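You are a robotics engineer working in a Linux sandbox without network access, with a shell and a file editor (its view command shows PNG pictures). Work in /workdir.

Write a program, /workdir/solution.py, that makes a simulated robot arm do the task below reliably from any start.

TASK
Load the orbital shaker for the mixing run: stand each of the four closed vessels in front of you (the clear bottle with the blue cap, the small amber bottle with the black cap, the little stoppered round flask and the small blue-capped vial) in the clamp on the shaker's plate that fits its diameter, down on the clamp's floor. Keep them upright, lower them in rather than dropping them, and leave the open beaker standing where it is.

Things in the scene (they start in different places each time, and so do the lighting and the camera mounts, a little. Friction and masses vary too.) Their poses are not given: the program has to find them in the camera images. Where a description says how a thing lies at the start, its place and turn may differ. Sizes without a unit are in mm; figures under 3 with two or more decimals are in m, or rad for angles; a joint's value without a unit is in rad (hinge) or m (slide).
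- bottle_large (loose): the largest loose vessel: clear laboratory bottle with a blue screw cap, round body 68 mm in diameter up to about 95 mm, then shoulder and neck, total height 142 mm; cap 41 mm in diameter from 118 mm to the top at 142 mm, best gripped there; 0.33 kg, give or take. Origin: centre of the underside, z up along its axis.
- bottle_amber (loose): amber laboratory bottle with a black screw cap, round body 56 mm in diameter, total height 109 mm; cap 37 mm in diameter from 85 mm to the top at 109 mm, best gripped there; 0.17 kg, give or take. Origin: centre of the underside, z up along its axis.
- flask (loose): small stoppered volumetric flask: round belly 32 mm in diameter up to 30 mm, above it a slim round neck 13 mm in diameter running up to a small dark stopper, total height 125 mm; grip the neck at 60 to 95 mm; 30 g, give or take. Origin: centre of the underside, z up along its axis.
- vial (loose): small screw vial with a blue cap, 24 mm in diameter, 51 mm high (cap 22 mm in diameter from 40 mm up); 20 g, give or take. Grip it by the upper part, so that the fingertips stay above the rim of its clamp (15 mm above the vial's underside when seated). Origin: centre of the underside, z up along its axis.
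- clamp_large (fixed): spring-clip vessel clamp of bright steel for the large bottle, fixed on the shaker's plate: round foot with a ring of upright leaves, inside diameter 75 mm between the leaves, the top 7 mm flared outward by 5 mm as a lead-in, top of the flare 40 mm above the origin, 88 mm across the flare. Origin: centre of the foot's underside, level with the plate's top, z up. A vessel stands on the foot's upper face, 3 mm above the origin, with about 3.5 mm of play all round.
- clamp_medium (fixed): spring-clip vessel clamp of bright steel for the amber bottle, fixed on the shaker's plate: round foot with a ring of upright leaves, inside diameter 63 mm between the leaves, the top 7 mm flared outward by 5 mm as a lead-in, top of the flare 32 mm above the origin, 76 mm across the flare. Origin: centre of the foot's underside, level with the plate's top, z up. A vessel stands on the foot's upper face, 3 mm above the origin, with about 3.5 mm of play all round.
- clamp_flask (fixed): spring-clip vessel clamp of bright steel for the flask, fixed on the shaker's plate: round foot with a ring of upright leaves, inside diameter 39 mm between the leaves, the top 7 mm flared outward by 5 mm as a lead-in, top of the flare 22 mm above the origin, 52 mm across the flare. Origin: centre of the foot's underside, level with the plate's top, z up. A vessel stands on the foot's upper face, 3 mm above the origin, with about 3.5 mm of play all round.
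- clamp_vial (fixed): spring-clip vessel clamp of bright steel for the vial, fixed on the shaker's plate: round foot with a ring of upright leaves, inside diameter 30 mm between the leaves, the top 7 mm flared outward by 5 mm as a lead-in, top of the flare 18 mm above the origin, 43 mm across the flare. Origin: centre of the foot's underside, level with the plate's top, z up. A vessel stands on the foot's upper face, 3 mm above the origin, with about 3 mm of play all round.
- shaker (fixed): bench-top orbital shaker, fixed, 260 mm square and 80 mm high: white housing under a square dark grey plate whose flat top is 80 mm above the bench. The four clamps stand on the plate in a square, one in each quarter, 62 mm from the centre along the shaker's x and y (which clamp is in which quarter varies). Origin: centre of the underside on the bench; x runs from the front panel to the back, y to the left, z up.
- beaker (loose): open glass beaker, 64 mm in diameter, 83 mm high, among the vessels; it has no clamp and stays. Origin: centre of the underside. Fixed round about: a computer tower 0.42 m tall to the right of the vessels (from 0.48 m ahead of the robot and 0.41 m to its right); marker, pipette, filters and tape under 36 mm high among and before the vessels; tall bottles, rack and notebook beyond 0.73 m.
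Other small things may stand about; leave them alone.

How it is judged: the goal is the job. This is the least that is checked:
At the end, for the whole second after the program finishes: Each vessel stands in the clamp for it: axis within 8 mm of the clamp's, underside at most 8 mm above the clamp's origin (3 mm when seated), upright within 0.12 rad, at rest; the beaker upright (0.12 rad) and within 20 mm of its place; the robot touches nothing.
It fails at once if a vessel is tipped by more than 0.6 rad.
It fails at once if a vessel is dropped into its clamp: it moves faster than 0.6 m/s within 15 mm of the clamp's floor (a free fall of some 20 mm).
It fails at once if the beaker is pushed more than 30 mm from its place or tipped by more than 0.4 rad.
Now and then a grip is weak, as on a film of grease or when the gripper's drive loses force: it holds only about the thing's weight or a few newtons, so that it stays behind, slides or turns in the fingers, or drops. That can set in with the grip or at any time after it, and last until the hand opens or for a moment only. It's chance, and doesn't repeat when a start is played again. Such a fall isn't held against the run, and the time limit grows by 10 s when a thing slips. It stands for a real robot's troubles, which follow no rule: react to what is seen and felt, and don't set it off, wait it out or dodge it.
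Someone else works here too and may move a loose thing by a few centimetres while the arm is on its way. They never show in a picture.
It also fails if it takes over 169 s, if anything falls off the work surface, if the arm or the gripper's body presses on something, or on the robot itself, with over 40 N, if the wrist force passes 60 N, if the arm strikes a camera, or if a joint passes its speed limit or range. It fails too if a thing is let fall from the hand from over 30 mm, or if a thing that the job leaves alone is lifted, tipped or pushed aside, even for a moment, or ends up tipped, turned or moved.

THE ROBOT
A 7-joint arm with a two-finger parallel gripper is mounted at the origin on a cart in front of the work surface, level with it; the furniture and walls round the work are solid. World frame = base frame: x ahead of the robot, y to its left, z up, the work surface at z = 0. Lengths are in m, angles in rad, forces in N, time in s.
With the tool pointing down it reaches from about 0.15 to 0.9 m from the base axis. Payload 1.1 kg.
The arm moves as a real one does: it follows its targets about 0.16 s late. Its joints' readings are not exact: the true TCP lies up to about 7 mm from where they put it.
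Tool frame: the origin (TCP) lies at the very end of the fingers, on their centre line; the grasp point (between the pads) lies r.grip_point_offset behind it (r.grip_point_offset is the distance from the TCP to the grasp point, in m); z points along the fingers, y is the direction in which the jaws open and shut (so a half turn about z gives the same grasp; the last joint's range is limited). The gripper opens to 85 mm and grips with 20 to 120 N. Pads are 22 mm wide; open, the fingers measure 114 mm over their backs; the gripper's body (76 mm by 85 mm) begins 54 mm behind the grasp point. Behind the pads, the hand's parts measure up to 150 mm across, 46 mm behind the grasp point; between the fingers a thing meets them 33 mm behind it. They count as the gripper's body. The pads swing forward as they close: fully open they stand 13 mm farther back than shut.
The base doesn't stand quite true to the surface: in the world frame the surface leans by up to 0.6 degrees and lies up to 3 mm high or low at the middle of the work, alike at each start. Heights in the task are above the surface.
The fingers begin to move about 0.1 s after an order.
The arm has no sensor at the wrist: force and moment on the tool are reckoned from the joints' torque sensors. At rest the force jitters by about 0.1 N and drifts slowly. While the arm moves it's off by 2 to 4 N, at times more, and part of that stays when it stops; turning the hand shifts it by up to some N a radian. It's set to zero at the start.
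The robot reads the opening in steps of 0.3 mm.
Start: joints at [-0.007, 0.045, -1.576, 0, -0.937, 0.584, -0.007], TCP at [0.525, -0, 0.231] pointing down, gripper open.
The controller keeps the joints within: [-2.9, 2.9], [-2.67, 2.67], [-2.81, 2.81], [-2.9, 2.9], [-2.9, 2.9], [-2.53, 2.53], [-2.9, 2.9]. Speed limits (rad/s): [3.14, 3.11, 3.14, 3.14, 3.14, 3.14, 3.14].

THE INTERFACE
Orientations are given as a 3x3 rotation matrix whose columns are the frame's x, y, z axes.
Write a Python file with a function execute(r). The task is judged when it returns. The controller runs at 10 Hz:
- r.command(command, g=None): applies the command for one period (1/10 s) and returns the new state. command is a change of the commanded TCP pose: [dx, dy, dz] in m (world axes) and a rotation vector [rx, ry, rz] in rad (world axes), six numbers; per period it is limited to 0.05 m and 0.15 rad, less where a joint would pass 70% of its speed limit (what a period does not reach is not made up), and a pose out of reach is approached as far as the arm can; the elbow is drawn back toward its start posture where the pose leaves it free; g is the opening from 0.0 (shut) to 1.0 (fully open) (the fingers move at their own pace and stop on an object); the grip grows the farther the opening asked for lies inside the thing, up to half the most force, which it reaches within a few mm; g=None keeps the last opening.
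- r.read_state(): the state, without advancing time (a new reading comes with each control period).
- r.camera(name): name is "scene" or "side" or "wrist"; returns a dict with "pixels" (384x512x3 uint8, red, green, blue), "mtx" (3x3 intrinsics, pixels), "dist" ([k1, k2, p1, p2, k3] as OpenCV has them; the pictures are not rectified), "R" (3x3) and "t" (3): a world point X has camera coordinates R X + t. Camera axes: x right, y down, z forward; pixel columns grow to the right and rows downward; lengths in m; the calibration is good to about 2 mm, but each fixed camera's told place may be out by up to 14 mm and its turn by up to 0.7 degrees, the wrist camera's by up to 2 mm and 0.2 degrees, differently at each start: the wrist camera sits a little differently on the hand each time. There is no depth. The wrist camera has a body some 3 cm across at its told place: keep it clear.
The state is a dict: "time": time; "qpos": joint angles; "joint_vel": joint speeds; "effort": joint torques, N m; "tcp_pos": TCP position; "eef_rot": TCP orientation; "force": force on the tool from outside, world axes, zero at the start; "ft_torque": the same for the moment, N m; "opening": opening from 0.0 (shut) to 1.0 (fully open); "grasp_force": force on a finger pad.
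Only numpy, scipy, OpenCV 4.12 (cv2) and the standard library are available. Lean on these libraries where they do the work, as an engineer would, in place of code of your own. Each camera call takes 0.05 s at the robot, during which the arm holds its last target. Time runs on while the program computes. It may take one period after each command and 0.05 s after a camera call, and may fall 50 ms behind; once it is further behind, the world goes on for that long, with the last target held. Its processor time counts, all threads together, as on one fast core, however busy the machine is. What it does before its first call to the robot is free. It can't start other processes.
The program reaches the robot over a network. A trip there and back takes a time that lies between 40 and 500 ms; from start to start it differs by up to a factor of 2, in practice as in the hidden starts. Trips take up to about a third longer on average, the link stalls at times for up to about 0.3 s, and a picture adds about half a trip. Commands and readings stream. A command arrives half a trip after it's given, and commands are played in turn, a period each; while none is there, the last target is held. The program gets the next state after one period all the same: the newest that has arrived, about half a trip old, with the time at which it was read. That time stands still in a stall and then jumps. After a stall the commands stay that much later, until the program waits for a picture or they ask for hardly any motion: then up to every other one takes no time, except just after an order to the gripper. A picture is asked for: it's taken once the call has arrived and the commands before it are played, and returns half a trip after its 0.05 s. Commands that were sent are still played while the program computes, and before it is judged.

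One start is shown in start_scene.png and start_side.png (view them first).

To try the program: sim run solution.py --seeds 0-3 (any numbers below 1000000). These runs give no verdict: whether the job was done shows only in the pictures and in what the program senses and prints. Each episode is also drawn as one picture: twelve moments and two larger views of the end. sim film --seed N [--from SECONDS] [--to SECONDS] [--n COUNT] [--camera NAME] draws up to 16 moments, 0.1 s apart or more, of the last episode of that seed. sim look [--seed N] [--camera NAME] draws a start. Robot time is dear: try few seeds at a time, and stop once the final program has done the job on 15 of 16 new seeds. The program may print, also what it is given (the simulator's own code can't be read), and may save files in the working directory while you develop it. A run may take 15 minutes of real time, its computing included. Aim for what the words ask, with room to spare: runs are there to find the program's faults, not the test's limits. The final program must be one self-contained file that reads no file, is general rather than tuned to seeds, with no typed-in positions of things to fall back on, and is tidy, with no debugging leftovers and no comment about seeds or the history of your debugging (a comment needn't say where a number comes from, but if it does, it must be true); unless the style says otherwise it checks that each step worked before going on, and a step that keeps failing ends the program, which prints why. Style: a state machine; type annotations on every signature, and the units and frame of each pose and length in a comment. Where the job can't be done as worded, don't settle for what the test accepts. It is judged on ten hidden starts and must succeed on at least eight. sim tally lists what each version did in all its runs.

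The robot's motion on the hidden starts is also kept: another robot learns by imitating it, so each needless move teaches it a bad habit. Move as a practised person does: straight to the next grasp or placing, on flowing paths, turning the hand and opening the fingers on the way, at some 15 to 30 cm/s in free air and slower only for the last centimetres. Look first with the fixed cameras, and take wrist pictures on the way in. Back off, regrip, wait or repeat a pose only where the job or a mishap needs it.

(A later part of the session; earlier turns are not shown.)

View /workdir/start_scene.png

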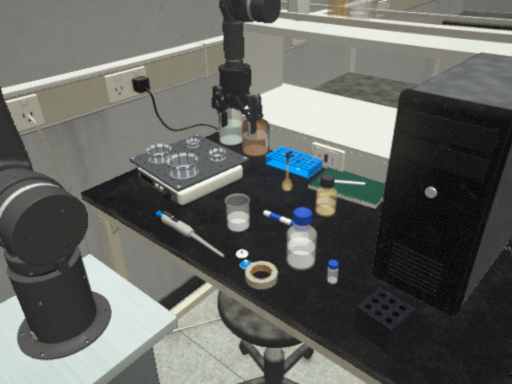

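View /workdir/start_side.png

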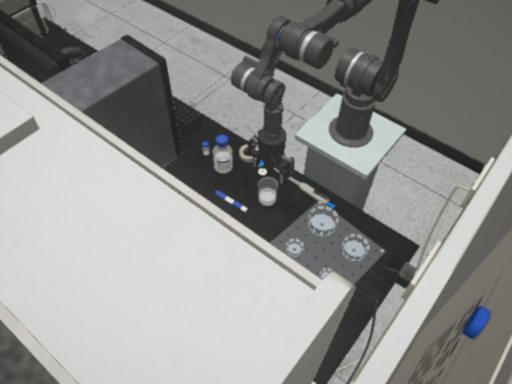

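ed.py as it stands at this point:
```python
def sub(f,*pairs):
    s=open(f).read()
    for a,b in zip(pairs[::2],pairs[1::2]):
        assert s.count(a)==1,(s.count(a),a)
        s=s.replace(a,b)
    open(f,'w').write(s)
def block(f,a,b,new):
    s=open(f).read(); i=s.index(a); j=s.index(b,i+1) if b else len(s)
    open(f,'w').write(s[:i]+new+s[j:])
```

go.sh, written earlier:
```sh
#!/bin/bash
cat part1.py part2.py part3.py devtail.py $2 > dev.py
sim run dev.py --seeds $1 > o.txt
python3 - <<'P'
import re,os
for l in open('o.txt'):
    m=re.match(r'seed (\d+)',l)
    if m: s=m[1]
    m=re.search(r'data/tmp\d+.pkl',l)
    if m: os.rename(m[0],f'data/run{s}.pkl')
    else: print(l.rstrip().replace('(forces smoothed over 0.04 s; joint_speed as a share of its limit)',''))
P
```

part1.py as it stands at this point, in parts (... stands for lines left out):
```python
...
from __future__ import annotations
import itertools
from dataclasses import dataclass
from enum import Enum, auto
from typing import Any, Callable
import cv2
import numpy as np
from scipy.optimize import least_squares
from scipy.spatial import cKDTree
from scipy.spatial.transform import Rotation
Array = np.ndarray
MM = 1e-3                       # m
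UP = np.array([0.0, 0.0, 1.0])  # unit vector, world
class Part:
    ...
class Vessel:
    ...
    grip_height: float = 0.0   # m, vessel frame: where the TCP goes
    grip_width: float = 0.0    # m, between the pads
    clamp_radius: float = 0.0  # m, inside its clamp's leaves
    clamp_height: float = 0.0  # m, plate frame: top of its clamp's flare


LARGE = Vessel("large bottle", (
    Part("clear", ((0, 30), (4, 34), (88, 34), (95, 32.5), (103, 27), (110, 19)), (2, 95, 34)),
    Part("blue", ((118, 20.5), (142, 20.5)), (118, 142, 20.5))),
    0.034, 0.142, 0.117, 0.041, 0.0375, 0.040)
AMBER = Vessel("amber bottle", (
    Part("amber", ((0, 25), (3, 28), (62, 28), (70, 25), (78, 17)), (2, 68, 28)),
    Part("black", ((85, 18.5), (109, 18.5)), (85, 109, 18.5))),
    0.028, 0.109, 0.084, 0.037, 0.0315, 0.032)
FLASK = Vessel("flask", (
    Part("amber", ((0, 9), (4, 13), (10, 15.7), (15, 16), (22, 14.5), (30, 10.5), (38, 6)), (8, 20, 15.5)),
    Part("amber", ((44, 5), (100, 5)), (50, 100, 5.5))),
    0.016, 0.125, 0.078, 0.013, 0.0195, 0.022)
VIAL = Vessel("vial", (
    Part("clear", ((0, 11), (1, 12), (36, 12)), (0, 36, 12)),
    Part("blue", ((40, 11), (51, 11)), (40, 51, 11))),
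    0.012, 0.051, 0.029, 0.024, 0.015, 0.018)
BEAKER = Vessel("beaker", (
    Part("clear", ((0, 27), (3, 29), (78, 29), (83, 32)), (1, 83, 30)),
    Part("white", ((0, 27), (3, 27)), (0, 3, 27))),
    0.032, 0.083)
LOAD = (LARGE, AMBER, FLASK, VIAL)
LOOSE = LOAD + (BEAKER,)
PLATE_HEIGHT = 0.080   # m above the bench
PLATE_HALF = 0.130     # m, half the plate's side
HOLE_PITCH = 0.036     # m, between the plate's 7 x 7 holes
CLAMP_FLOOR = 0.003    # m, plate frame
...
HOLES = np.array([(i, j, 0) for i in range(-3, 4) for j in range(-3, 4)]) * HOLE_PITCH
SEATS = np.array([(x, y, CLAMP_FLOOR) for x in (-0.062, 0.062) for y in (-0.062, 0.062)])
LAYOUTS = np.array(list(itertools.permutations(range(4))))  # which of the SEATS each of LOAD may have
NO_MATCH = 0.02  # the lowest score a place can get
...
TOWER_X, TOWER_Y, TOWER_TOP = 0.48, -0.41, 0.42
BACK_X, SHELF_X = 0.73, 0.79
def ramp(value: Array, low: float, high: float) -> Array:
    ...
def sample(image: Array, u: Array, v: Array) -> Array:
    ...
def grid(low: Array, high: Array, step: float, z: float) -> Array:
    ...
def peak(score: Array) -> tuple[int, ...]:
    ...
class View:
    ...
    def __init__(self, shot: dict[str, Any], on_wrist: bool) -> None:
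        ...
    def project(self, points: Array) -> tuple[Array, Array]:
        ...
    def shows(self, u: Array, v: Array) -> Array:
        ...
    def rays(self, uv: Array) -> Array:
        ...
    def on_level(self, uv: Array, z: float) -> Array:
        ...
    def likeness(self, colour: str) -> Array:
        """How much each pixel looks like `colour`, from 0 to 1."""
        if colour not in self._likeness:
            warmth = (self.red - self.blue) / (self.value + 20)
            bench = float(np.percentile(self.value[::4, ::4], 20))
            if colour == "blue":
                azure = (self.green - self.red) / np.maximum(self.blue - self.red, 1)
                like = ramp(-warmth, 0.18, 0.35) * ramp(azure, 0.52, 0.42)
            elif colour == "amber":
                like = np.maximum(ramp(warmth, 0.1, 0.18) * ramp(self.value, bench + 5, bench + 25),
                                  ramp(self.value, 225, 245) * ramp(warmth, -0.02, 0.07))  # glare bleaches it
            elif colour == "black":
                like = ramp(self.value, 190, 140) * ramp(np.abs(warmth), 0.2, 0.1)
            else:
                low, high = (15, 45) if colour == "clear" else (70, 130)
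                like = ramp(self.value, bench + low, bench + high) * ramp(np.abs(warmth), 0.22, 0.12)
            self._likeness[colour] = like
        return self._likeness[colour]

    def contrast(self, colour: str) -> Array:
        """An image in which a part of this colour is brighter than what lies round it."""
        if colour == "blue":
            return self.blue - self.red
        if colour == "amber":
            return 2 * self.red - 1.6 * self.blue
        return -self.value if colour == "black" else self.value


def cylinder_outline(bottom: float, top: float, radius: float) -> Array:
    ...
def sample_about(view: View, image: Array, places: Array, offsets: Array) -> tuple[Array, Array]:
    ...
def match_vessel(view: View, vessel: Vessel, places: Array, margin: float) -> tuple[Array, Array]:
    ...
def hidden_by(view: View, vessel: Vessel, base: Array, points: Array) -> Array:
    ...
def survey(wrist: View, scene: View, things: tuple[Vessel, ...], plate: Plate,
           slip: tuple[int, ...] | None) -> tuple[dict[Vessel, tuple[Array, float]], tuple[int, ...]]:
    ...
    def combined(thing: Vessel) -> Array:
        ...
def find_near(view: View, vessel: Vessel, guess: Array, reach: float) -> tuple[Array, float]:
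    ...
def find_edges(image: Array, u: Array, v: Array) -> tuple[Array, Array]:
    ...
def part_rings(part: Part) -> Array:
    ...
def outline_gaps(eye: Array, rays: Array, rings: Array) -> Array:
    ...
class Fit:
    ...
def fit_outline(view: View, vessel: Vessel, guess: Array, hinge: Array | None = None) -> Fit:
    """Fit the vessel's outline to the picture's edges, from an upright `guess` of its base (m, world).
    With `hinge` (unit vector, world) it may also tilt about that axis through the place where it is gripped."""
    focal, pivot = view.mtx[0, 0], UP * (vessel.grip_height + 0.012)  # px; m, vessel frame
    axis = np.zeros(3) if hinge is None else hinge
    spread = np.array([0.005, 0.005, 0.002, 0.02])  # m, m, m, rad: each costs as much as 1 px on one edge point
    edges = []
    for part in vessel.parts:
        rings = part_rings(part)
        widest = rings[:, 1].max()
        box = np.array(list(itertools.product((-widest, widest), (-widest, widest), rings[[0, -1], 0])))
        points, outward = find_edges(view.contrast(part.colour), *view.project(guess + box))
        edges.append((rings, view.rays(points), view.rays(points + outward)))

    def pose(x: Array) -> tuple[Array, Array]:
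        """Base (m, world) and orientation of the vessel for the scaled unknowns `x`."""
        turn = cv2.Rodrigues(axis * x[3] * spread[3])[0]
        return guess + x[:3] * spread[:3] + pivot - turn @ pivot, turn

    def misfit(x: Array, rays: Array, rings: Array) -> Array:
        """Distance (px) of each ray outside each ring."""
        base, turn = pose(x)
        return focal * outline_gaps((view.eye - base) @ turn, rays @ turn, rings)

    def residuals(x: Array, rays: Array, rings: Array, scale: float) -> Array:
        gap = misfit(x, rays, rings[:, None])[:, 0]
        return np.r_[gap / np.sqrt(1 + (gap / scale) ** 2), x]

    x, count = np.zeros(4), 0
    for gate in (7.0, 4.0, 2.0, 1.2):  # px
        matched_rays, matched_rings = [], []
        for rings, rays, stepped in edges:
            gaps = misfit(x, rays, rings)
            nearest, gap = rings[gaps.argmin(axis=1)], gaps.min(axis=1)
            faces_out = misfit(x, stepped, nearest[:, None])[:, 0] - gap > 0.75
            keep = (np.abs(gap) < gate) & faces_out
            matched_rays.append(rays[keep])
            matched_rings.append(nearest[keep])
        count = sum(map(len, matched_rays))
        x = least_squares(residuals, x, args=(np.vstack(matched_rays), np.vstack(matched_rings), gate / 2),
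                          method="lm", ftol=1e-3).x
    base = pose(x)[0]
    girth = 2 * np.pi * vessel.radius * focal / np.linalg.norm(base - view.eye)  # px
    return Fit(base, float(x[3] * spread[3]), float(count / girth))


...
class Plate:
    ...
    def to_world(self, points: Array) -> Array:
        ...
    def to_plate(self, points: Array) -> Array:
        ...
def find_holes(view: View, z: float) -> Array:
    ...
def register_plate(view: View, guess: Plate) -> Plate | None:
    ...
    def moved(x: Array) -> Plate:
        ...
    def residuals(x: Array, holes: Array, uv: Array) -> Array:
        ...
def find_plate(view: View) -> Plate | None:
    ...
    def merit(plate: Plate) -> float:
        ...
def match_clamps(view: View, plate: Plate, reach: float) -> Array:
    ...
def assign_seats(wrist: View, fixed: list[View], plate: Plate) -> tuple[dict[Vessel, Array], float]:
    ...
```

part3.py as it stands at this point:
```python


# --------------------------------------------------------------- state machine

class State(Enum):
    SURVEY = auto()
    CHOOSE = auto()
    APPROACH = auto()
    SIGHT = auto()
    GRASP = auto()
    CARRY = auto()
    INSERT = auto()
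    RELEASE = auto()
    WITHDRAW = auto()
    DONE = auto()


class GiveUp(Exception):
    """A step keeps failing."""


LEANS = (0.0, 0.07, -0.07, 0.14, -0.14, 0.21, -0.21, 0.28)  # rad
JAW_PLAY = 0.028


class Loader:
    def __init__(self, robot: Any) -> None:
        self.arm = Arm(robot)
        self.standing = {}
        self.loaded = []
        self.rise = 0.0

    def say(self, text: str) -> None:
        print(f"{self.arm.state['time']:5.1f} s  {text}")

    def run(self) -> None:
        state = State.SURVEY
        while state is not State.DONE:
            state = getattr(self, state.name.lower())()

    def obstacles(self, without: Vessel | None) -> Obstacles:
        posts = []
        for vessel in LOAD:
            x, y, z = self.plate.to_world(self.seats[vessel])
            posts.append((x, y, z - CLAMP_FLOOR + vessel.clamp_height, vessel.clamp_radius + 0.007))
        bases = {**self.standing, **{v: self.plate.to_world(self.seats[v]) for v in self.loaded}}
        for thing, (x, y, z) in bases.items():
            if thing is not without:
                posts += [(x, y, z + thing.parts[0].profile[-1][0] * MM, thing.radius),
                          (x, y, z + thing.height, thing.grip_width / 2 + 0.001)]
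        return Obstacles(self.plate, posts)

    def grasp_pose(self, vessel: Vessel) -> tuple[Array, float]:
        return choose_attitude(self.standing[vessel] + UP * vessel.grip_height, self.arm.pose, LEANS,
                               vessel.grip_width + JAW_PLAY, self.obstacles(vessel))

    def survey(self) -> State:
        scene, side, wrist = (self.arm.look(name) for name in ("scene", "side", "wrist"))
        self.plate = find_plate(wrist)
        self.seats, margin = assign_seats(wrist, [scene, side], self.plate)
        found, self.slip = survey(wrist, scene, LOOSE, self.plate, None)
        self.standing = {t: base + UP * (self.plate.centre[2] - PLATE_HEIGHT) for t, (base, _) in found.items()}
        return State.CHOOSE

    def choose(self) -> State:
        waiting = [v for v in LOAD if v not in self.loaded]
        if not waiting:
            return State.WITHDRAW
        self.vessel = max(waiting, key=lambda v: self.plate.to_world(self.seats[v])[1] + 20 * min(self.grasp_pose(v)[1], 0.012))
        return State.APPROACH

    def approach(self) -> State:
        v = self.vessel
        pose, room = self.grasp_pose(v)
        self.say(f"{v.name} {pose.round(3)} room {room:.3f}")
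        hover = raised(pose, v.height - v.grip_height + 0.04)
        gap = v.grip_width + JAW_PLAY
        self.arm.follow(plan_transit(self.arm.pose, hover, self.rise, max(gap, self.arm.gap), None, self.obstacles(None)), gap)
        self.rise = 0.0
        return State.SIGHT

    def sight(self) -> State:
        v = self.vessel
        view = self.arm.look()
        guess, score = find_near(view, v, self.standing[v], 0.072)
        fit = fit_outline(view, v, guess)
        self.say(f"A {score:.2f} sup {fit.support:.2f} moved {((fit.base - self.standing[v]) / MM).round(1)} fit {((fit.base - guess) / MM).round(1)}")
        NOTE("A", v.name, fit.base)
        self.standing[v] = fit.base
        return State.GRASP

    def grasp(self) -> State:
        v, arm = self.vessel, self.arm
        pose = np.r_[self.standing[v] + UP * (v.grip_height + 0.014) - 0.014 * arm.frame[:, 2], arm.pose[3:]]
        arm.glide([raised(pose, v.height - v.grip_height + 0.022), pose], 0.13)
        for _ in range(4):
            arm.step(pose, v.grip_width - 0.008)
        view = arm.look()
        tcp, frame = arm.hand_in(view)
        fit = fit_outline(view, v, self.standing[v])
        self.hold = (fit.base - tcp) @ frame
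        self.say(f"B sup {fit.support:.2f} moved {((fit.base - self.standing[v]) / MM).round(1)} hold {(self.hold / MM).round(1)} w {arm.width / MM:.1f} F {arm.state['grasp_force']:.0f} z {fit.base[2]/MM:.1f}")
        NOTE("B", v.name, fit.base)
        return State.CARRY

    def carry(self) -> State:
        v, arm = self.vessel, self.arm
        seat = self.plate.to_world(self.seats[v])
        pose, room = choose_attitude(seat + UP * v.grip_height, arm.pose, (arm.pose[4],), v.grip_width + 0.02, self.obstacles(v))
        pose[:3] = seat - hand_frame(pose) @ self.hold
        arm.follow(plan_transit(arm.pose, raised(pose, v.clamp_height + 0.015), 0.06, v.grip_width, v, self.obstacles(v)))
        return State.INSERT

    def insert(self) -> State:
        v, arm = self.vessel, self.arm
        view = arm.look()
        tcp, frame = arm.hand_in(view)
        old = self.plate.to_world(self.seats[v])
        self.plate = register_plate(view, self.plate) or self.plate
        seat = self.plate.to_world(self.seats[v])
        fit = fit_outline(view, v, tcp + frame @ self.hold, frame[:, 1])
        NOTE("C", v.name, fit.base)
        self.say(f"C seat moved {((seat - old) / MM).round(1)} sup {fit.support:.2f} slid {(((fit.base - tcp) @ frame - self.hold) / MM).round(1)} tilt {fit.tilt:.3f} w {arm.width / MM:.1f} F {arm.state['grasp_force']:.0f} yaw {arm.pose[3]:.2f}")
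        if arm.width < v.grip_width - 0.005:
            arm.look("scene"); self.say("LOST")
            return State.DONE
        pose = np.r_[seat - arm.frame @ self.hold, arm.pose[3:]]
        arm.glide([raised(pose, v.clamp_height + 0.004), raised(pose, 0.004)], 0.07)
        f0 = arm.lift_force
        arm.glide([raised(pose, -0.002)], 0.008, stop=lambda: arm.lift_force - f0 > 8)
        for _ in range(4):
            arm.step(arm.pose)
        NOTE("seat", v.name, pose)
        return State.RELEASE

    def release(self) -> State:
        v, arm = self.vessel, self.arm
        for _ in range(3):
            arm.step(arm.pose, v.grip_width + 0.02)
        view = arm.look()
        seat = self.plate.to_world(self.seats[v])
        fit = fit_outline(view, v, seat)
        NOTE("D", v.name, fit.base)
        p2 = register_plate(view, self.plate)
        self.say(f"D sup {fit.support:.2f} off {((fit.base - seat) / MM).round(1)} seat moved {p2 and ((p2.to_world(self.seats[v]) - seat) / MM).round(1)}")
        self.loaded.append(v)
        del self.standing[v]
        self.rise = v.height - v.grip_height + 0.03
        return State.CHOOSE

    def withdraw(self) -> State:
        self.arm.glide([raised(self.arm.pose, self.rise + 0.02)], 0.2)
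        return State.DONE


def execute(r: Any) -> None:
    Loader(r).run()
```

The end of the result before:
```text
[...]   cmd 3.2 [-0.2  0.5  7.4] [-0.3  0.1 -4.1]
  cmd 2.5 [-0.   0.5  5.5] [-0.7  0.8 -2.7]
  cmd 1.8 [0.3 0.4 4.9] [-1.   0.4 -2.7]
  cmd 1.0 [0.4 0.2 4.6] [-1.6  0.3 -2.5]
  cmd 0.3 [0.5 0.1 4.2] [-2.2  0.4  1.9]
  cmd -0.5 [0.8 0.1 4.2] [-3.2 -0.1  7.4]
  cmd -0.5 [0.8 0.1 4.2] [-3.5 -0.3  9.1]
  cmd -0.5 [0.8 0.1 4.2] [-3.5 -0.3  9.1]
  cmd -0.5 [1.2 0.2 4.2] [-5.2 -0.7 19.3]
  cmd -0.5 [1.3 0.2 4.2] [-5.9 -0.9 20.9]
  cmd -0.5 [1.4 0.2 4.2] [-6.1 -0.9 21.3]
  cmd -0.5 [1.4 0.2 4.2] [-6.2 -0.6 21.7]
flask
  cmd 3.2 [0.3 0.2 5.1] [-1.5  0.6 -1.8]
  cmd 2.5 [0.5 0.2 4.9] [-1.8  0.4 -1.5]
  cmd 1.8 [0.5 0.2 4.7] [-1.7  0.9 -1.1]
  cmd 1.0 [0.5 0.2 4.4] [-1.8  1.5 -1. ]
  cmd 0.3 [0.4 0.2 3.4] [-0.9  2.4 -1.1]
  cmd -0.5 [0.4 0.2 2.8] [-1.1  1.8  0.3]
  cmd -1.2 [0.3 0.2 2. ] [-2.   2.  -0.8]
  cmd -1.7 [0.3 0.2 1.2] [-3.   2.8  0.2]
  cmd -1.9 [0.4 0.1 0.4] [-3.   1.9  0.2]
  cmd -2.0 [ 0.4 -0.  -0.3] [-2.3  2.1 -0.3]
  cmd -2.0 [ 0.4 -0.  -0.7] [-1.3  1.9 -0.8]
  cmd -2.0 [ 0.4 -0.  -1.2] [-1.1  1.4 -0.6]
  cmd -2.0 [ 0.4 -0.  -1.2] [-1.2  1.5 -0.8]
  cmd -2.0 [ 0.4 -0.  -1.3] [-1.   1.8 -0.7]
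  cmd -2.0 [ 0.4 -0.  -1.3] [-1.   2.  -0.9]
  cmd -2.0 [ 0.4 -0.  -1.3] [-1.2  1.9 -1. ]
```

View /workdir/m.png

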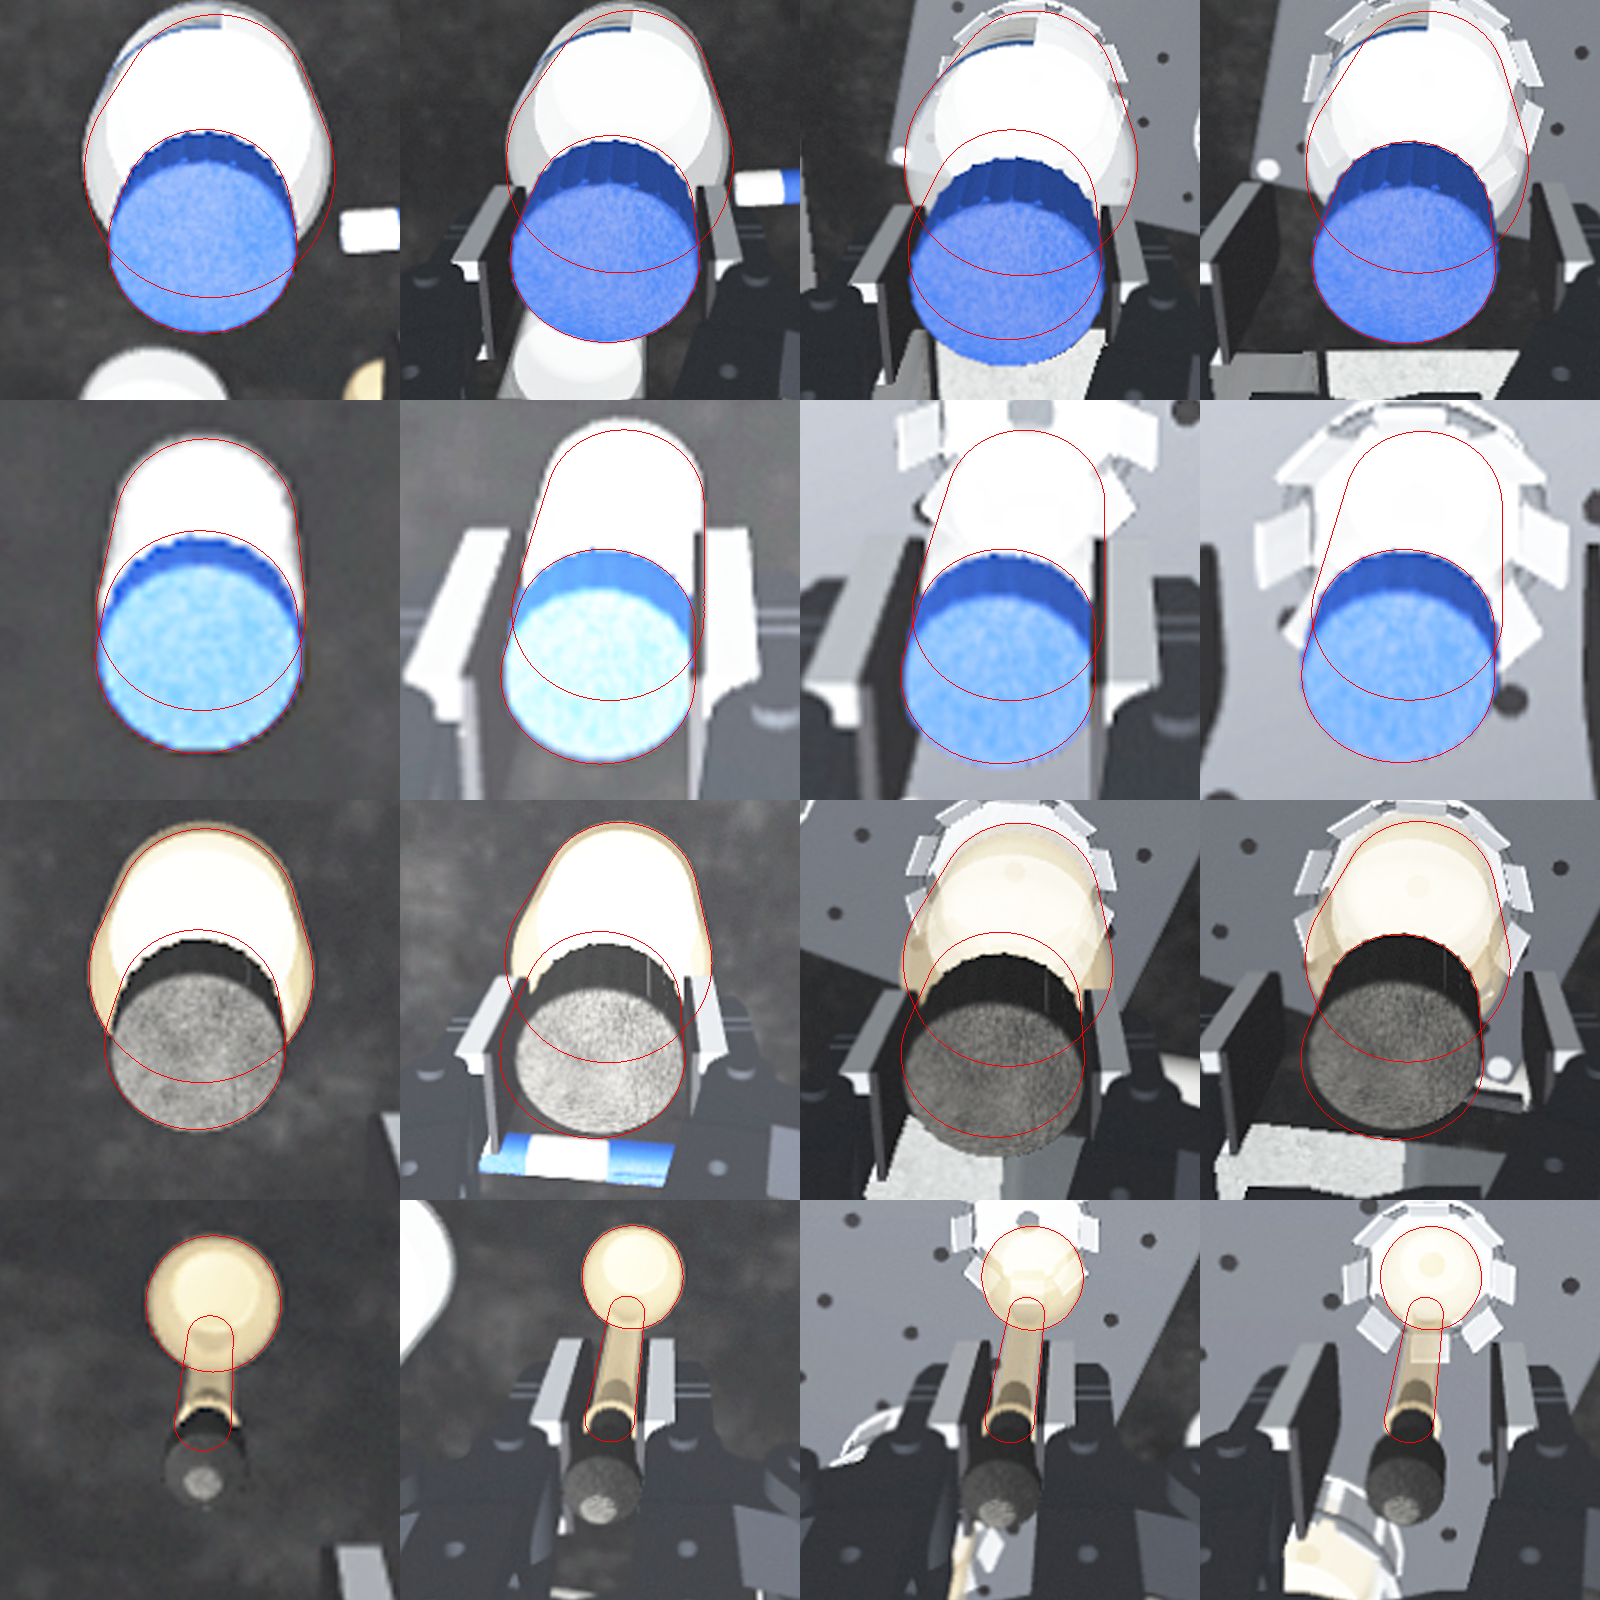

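```bash
cd /workdir; python3 - <<'E'
from ed import *
sub('part1.py','((118, 20.5), (142, 20.5))','((118, 20), (142, 20))','((85, 18.5), (109, 18.5))','((85, 18), (109, 17.7))','((40, 11), (51, 11))','((40, 10.7), (51, 10.7))',
'((0, 30), (4, 34)','((0, 32), (2, 34)',
"ramp(-warmth, 0.18, 0.35) * ramp(azure, 0.52, 0.42)","np.maximum(ramp(-warmth, 0.18, 0.35) * ramp(azure, 0.52, 0.42), glare * ramp(-warmth, 0.06, 0.14))",
"""
                                  ramp(self.value, 225, 245) * ramp(warmth, -0.02, 0.07))  # glare bleaches it""","""
                                  glare * ramp(warmth, -0.02, 0.07))""",
"""            if colour == "blue":
                azure""","""            glare = ramp(self.value, 225, 245)  # bleaches the colours
            if colour == "blue":
                azure""",
"[0.005, 0.005, 0.002, 0.02]","[0.005, 0.005, 0.0002, 0.004]")
block('part3.py','        f0 = arm.lift_force','        NOTE("seat"','''        forces = []
        for _ in range(40):
            forces.append(arm.lift_force)
            if arm.lift_force - np.median(forces) > 5:
                break
            arm.step(np.r_[pose[:2], min(arm.pose[2], max(arm.pose[2] - 0.001, arm.tcp[2] - 0.004)), pose[3:]])
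        self.say(f"touch at {(arm.tcp[2] - pose[2]) / MM:.1f}")
        NOTE("touch", v.name, arm.tcp[2] - pose[2])
        arm.step(np.r_[pose[:2], arm.tcp[2] - 0.001, pose[3:]])
''')
sub('t2.py',"        else: ims","        elif tag!='touch': ims")
E
./go.sh 2-7 | grep -v drawn
```

```text
seed 2: ran (40.09 s, 0.23 s of it while the program computed)
  peaks : {'wrist_N': 26.11, 'joint_speed': 0.2}; upsets: ['bottle_large was moved 19 mm at 15.3 s']
  printed:
      0.7 s  amber bottle [0.495 0.02  0.088 0.3   0.   ] room 0.019
      2.2 s  A 0.69 sup 1.21 moved [ 1.  -3.4 -0. ] fit [-2.  -1.4 -0. ]
      3.8 s  B sup 0.93 moved [ 0.5 -0.2  0. ] hold [ -0.3   0.2 -85. ] w 35.9 F 57 z 4.2
      6.2 s  C seat moved [-3.3  1.3 -0.4] sup 1.00 slid [ 0.3 -0.2 -0. ] tilt -0.000 w 35.6 F 57 yaw 0.30
      8.1 s  touch at 2.6
      8.8 s  D sup 1.11 off [ 0.9 -0.3  0.1] seat moved [ 0.  -0.3  0.2]
      8.8 s  vial [ 0.455 -0.35   0.033  0.    -0.21 ] room 0.020
     12.2 s  A 0.45 sup 2.03 moved [ 5.3 -1.5  0. ] fit [-0.7 -1.5  0. ]
     13.8 s  B sup 1.98 moved [ 0.8 -0.6 -0. ] hold [ -9.3  -0.  -29.1] w 20.2 F 60 z 4.2
     17.3 s  C seat moved [ 0.5  1.1 -0.7] sup 1.32 slid [ 0.1 -0.  -0.1] tilt 0.001 w 20.2 F 59 yaw 0.00
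     18.8 s  touch at 3.1
     19.6 s  D sup 1.75 off [ 1.  -0.1 -0. ] seat moved [ 0.  -0.2  0.3]
     19.6 s  flask [ 0.435 -0.045  0.082  0.     0.   ] room 0.092
     22.0 s  A 0.65 sup 1.45 moved [-0.9 -0.2 -0. ] fit [-5.9  0.8 -0. ]
     23.7 s  B sup 1.32 moved [ 0.1  0.9 -0. ] hold [ -0.7   0.9 -78.9] w 11.1 F 59 z 4.1
     25.8 s  C seat moved [ 1.  -1.4  1.3] sup 1.27 slid [-0.6 -0.9 -0. ] tilt -0.000 w 11.1 F 58 yaw 0.00
     27.6 s  touch at 2.3
     28.2 s  D sup 1.44 off [ 0.5 -1.6  0. ] seat moved [ 0.  -0.2 -0.2]
     28.2 s  large bottle [ 0.64  -0.12   0.121  0.     0.   ] room 0.054
     30.6 s  A 0.62 sup 1.61 moved [ 15.8 -10.5  -0.1] fit [-1.2 -0.5 -0.1]
     32.5 s  B sup 1.32 moved [-0.7 -0.1  0. ] hold [  -1.7    0.  -118.4] w 39.9 F 57 z 4.1
     34.9 s  C seat moved [ 0.2  0.6 -0.5] sup 1.25 slid [ 2.2 -0.5 -0.3] tilt 0.002 w 39.4 F 58 yaw 0.00
     37.0 s  touch at 1.7
     37.9 s  D sup 1.39 off [ 1.8 -2.  -0.1] seat moved [ 0.2 -0.2 -0. ]
seed 3: ran (40.7 s, 0.29 s of it while the program computed)
  peaks : {'wrist_N': 20.09, 'joint_speed': 0.21}; upsets: ['bottle_large was moved 25 mm at 1.6 s']
  printed:
      0.7 s  amber bottle [ 0.64 -0.01  0.09 -0.45  0.  ] room 0.022
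      2.3 s  A 0.56 sup 1.66 moved [ 3.8 -0.6 -0.1] fit [-1.2  1.4 -0.1]
      4.0 s  B sup 1.26 moved [-0.1 -1.  -0. ] hold [ -0.5  -1.1 -85.2] w 35.4 F 60 z 5.6
      6.5 s  C seat moved [-2.7  2.1 -1.5] sup 0.91 slid [0.6 1.  0. ] tilt 0.000 w 35.4 F 59 yaw -0.45
      8.6 s  touch at 2.1
      9.3 s  D sup 1.34 off [ 1.   1.  -0.1] seat moved [ 0.2 -0.3  0.5]
      9.3 s  large bottle [ 0.665 -0.1    0.123 -0.45   0.   ] room 0.041
     11.8 s  A 0.72 sup 1.70 moved [-9.3 19.7 -0. ] fit [-2.3  1.7 -0. ]
     13.5 s  B sup 1.71 moved [ 1.  -0.7  0.1] hold [   0.3   -0.6 -118.2] w 39.2 F 61 z 5.7
     16.3 s  C seat moved [-0.2 -0.3  0.4] sup 1.09 slid [ 0.7  0.3 -0.1] tilt -0.001 w 39.2 F 61 yaw -0.30
     18.4 s  touch at 2.0
     19.1 s  D sup 1.22 off [-0.2  0.5 -0.2] seat moved [-0.2 -0.3 -0.1]
     19.1 s  vial [ 0.425 -0.21   0.035 -0.3    0.   ] room 0.023
     22.2 s  A 0.71 sup 1.87 moved [ 1.  -3.9 -0.1] fit [-1.   1.1 -0.1]
     23.8 s  B sup 0.78 moved [ 0.5 -0.3 -0. ] hold [ -0.   -0.1 -29.9] w 20.0 F 60 z 5.6
     26.3 s  C seat moved [ 1.7 -0.7  0.5] sup 1.25 slid [-0.2  0.1 -0. ] tilt 0.001 w 21.5 F 19 yaw -0.30
     29.3 s  touch at -6.8
     30.0 s  D sup 1.65 off [ 0.1  0.3 -0. ] seat moved [ 0.1 -0.3 -0. ]
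     30.0 s  flask [ 0.445 -0.035  0.084 -0.3    0.   ] room 0.071
     32.0 s  A 0.65 sup 1.33 moved [ 4.4  0.  -0. ] fit [-3.6  2.  -0. ]
     33.8 s  B sup 1.46 moved [ 1.1  0.2 -0. ] hold [  0.3   0.8 -78.8] w 11.1 F 59 z 5.6
     35.8 s  C seat moved [-0.1 -0.4  0.8] sup 1.35 slid [-0.9 -0.6 -0. ] tilt 0.001 w 11.1 F 58 yaw -0.30
     37.6 s  touch at 2.3
     38.3 s  D sup 1.48 off [-0.3 -0.4 -0.1] seat moved [-0.  -0.1 -0.5]
seed 4: stopped at 15.48 s: the force at the wrist passed 60 N (15.48 s, 0.25 s of it while the program computed)
  peaks : {'wrist_N': 60.07, 'joint_speed': 0.16}
  printed:
      1.1 s  flask [ 0.61  -0.095  0.082  0.     0.   ] room 0.075
      2.9 s  A 0.65 sup 1.50 moved [ 0.7 -6.4 -0. ] fit [-6.3 -0.4 -0. ]
      4.8 s  B sup 1.61 moved [ 0.3  0.1 -0.1] hold [ -0.5   0.3 -79. ] w 11.1 F 59 z 3.6
      7.8 s  C seat moved [-2.7  1.9 -1. ] sup 1.33 slid [ 3.2  0.5 -0. ] tilt 0.001 w 11.1 F 60 yaw 0.00
      9.4 s  touch at 4.7
     10.2 s  D sup 1.48 off [ 3.  -0.1 -0.1] seat moved [ 0.1 -0.2 -0. ]
     10.2 s  amber bottle [ 0.63  -0.32   0.088 -1.05  -0.21 ] room 0.021
     13.8 s  A 0.24 sup 0.13 moved [44.9  8.2 -0. ] fit [-0.1 -3.8 -0. ]
seed 5: ran (39.94 s, 0.24 s of it while the program computed)
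  peaks : {'wrist_N': 25.55, 'joint_speed': 0.19}
  printed:
      0.7 s  vial [ 0.525 -0.005  0.033  0.     0.   ] room 0.027
      2.4 s  A 0.71 sup 2.00 moved [ 1.3 -4.3 -0. ] fit [-1.7 -1.3 -0. ]
      4.0 s  B sup 1.45 moved [ 0.5 -0.6 -0. ] hold [ -0.1  -0.5 -30. ] w 20.2 F 60 z 4.4
      6.7 s  C seat moved [-3.7  1.9 -1.1] sup 0.99 slid [-0.  -0.1 -0. ] tilt 0.001 w 20.2 F 59 yaw 0.00
      8.3 s  touch at 2.9
      9.0 s  D sup 1.79 off [ 0.6  0.  -0.1] seat moved [ 0.1 -0.1  0.1]
      9.0 s  flask [ 0.455 -0.195  0.082  0.     0.   ] room 0.018
     11.9 s  A 0.63 sup 1.37 moved [ 2.5 -0.4 -0. ] fit [-7.5  0.6 -0. ]
     13.6 s  B sup 1.26 moved [ 1.2 -0.1 -0. ] hold [  0.6   0.4 -78.9] w 11.1 F 59 z 4.5
     16.9 s  C seat moved [0.2 0.7 0.1] sup 1.36 slid [-0.3 -0.1 -0. ] tilt -0.000 w 11.1 F 58 yaw 0.00
     18.5 s  touch at 3.5
     19.1 s  D sup 1.51 off [-0.6 -0.4 -0. ] seat moved [ 0.1 -0.1 -0.1]
     19.1 s  large bottle [ 0.63  -0.265  0.121  0.     0.   ] room 0.022
     22.3 s  A 0.69 sup 1.57 moved [-1.9 -3.1 -0.1] fit [-4.9 -0.1 -0.1]
     24.0 s  B sup 1.43 moved [ 1.4 -0.7 -0.2] hold [   0.7   -0.8 -118.3] w 39.4 F 59 z 4.2
     26.9 s  C seat moved [ 1.2 -0.9  0.9] sup 1.15 slid [-1.2 -0.7 -0.2] tilt 0.008 w 39.2 F 60 yaw 0.00
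     29.1 s  touch at 2.2
     29.7 s  D sup 1.24 off [ 0.1 -0.7 -0.2] seat moved [ 0.1 -0.3  0.1]
     29.7 s  amber bottle [ 0.695  0.     0.088  0.    -0.14 ] room 0.020
     31.9 s  A 0.63 sup 1.38 moved [ 2.2 -1.9 -0. ] fit [-1.8  0.1 -0. ]
     33.6 s  B sup 1.16 moved [0.6 0.1 0. ] hold [-14.3   0.3 -84.2] w 35.9 F 57 z 4.5
     35.6 s  C seat moved [0.5 0.6 0.4] sup 1.18 slid [ 1.5 -0.8 -0.3] tilt 0.002 w 34.9 F 54 yaw 0.00
     36.9 s  touch at 7.0
     37.7 s  D sup 1.42 off [ 1.8 -3.3  0. ] seat moved [-0.2  0.  -0.4]
seed 6: ran (39.53 s, 0.26 s of it while the program computed)
  peaks : {'wrist_N': 27.31, 'joint_speed': 0.17}
  printed:
      0.6 s  flask [ 0.645 -0.205  0.084 -0.     0.   ] room 0.049
      2.7 s  A 0.65 sup 1.47 moved [ 2.9 -1.5 -0. ] fit [-7.1  1.5 -0. ]
      4.5 s  B sup 1.68 moved [ 0.3 -0.3 -0.1] hold [ -0.3   0.  -79. ] w 11.1 F 59 z 6.4
      7.6 s  C seat moved [-2.8  1.6 -0.9] sup 1.43 slid [ 0.2  0.1 -0. ] tilt 0.000 w 11.1 F 59 yaw -0.00
      9.4 s  touch at 1.9
     10.1 s  D sup 1.43 off [ 0.2 -0.1 -0. ] seat moved [ 0.1 -0.2 -0.1]
     10.1 s  vial [ 0.495 -0.22   0.035 -0.45   0.   ] room 0.023
     13.2 s  A 0.72 sup 2.13 moved [ 1.7  1.4 -0.1] fit [-1.3  1.4 -0.1]
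     14.9 s  B sup 1.89 moved [ 0.9 -1.1 -0.1] hold [  0.6  -0.7 -30.1] w 20.0 F 59 z 6.3
     18.1 s  C seat moved [0.3 0.4 0. ] sup 0.84 slid [-0.4  0.1 -0. ] tilt 0.000 w 20.0 F 59 yaw -0.45
     19.6 s  touch at 2.9
     20.4 s  D sup 1.70 off [-0.2  0.7 -0.1] seat moved [-0.  -0.2 -0.1]
     20.4 s  amber bottle [ 0.43  -0.035  0.09  -0.45   0.   ] room 0.035
     22.7 s  A 0.65 sup 1.09 moved [ 3.  -3.5 -0. ] fit [-2.   0.5 -0. ]
     24.4 s  B sup 1.02 moved [ 0.7 -0.7 -0. ] hold [  0.3  -0.5 -85. ] w 35.1 F 60 z 6.4
     26.4 s  C seat moved [ 1.  -0.8  1.2] sup 0.87 slid [ 0.1 -0.1 -0. ] tilt 0.001 w 34.9 F 59 yaw -0.45
     28.1 s  touch at 2.8
     28.7 s  D sup 1.29 off [0.3 0.5 0. ] seat moved [ 0.1 -0.1 -0.2]
     28.7 s  large bottle [ 0.675 -0.045  0.123 -0.45   0.   ] room 0.031
     30.8 s  A 0.66 sup 1.47 moved [-0.6 -2.5 -0. ] fit [-0.6 -0.5 -0. ]
     32.5 s  B sup 1.40 moved [ 1.  -0.8 -0.2] hold [   0.2   -0.6 -118.4] w 39.2 F 61 z 6.2
     34.5 s  C seat moved [ 0.1  0.7 -0.6] sup 1.22 slid [ 0.4  0.1 -0.2] tilt 0.001 w 39.2 F 60 yaw -0.45
     36.6 s  touch at 1.7
     37.3 s  D sup 1.45 off [ 0.8 -2.5 -0.1] seat moved [ 0.1 -0.2  0.1]
seed 7: ran (20.85 s, 0.23 s of it while the program computed)
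  peaks : {'wrist_N': 24.61, 'joint_speed': 0.18}
  printed:
      0.9 s  amber bottle [ 0.475 -0.18   0.089 -0.15   0.   ] room 0.022
      2.9 s  A 0.70 sup 1.51 moved [ 1.5 -0.1 -0. ] fit [-2.5  0.9 -0. ]
      4.7 s  B sup 1.27 moved [ 0.5  0.2 -0.1] hold [ -0.1   0.8 -85.1] w 35.1 F 60 z 4.7
      8.0 s  C seat moved [-2.4  1.9 -0.2] sup 1.27 slid [-0.1 -0.2 -0. ] tilt 0.004 w 35.1 F 59 yaw -0.15
      9.9 s  touch at 2.5
     10.7 s  D sup 1.52 off [ 0.3 -0.6  0. ] seat moved [ 0.2 -0.1  0.2]
     10.7 s  large bottle [ 0.62  -0.265  0.122 -0.15   0.   ] room 0.022
     14.2 s  A 0.68 sup 1.55 moved [ 0.8 -0.5 -0. ] fit [-0.2 -0.5 -0. ]
     15.9 s  B sup 1.48 moved [ 1.2 -0.1 -0.3] hold [   0.2    0.5 -118.5] w 39.4 F 58 z 4.5
     19.2 s  C seat moved [0.1 0.2 0.4] sup 0.29 slid [ 3. -2.  0.] tilt 0.000 w 33.1 F 0 yaw -0.15
     19.5 s  LOST
6 run
```

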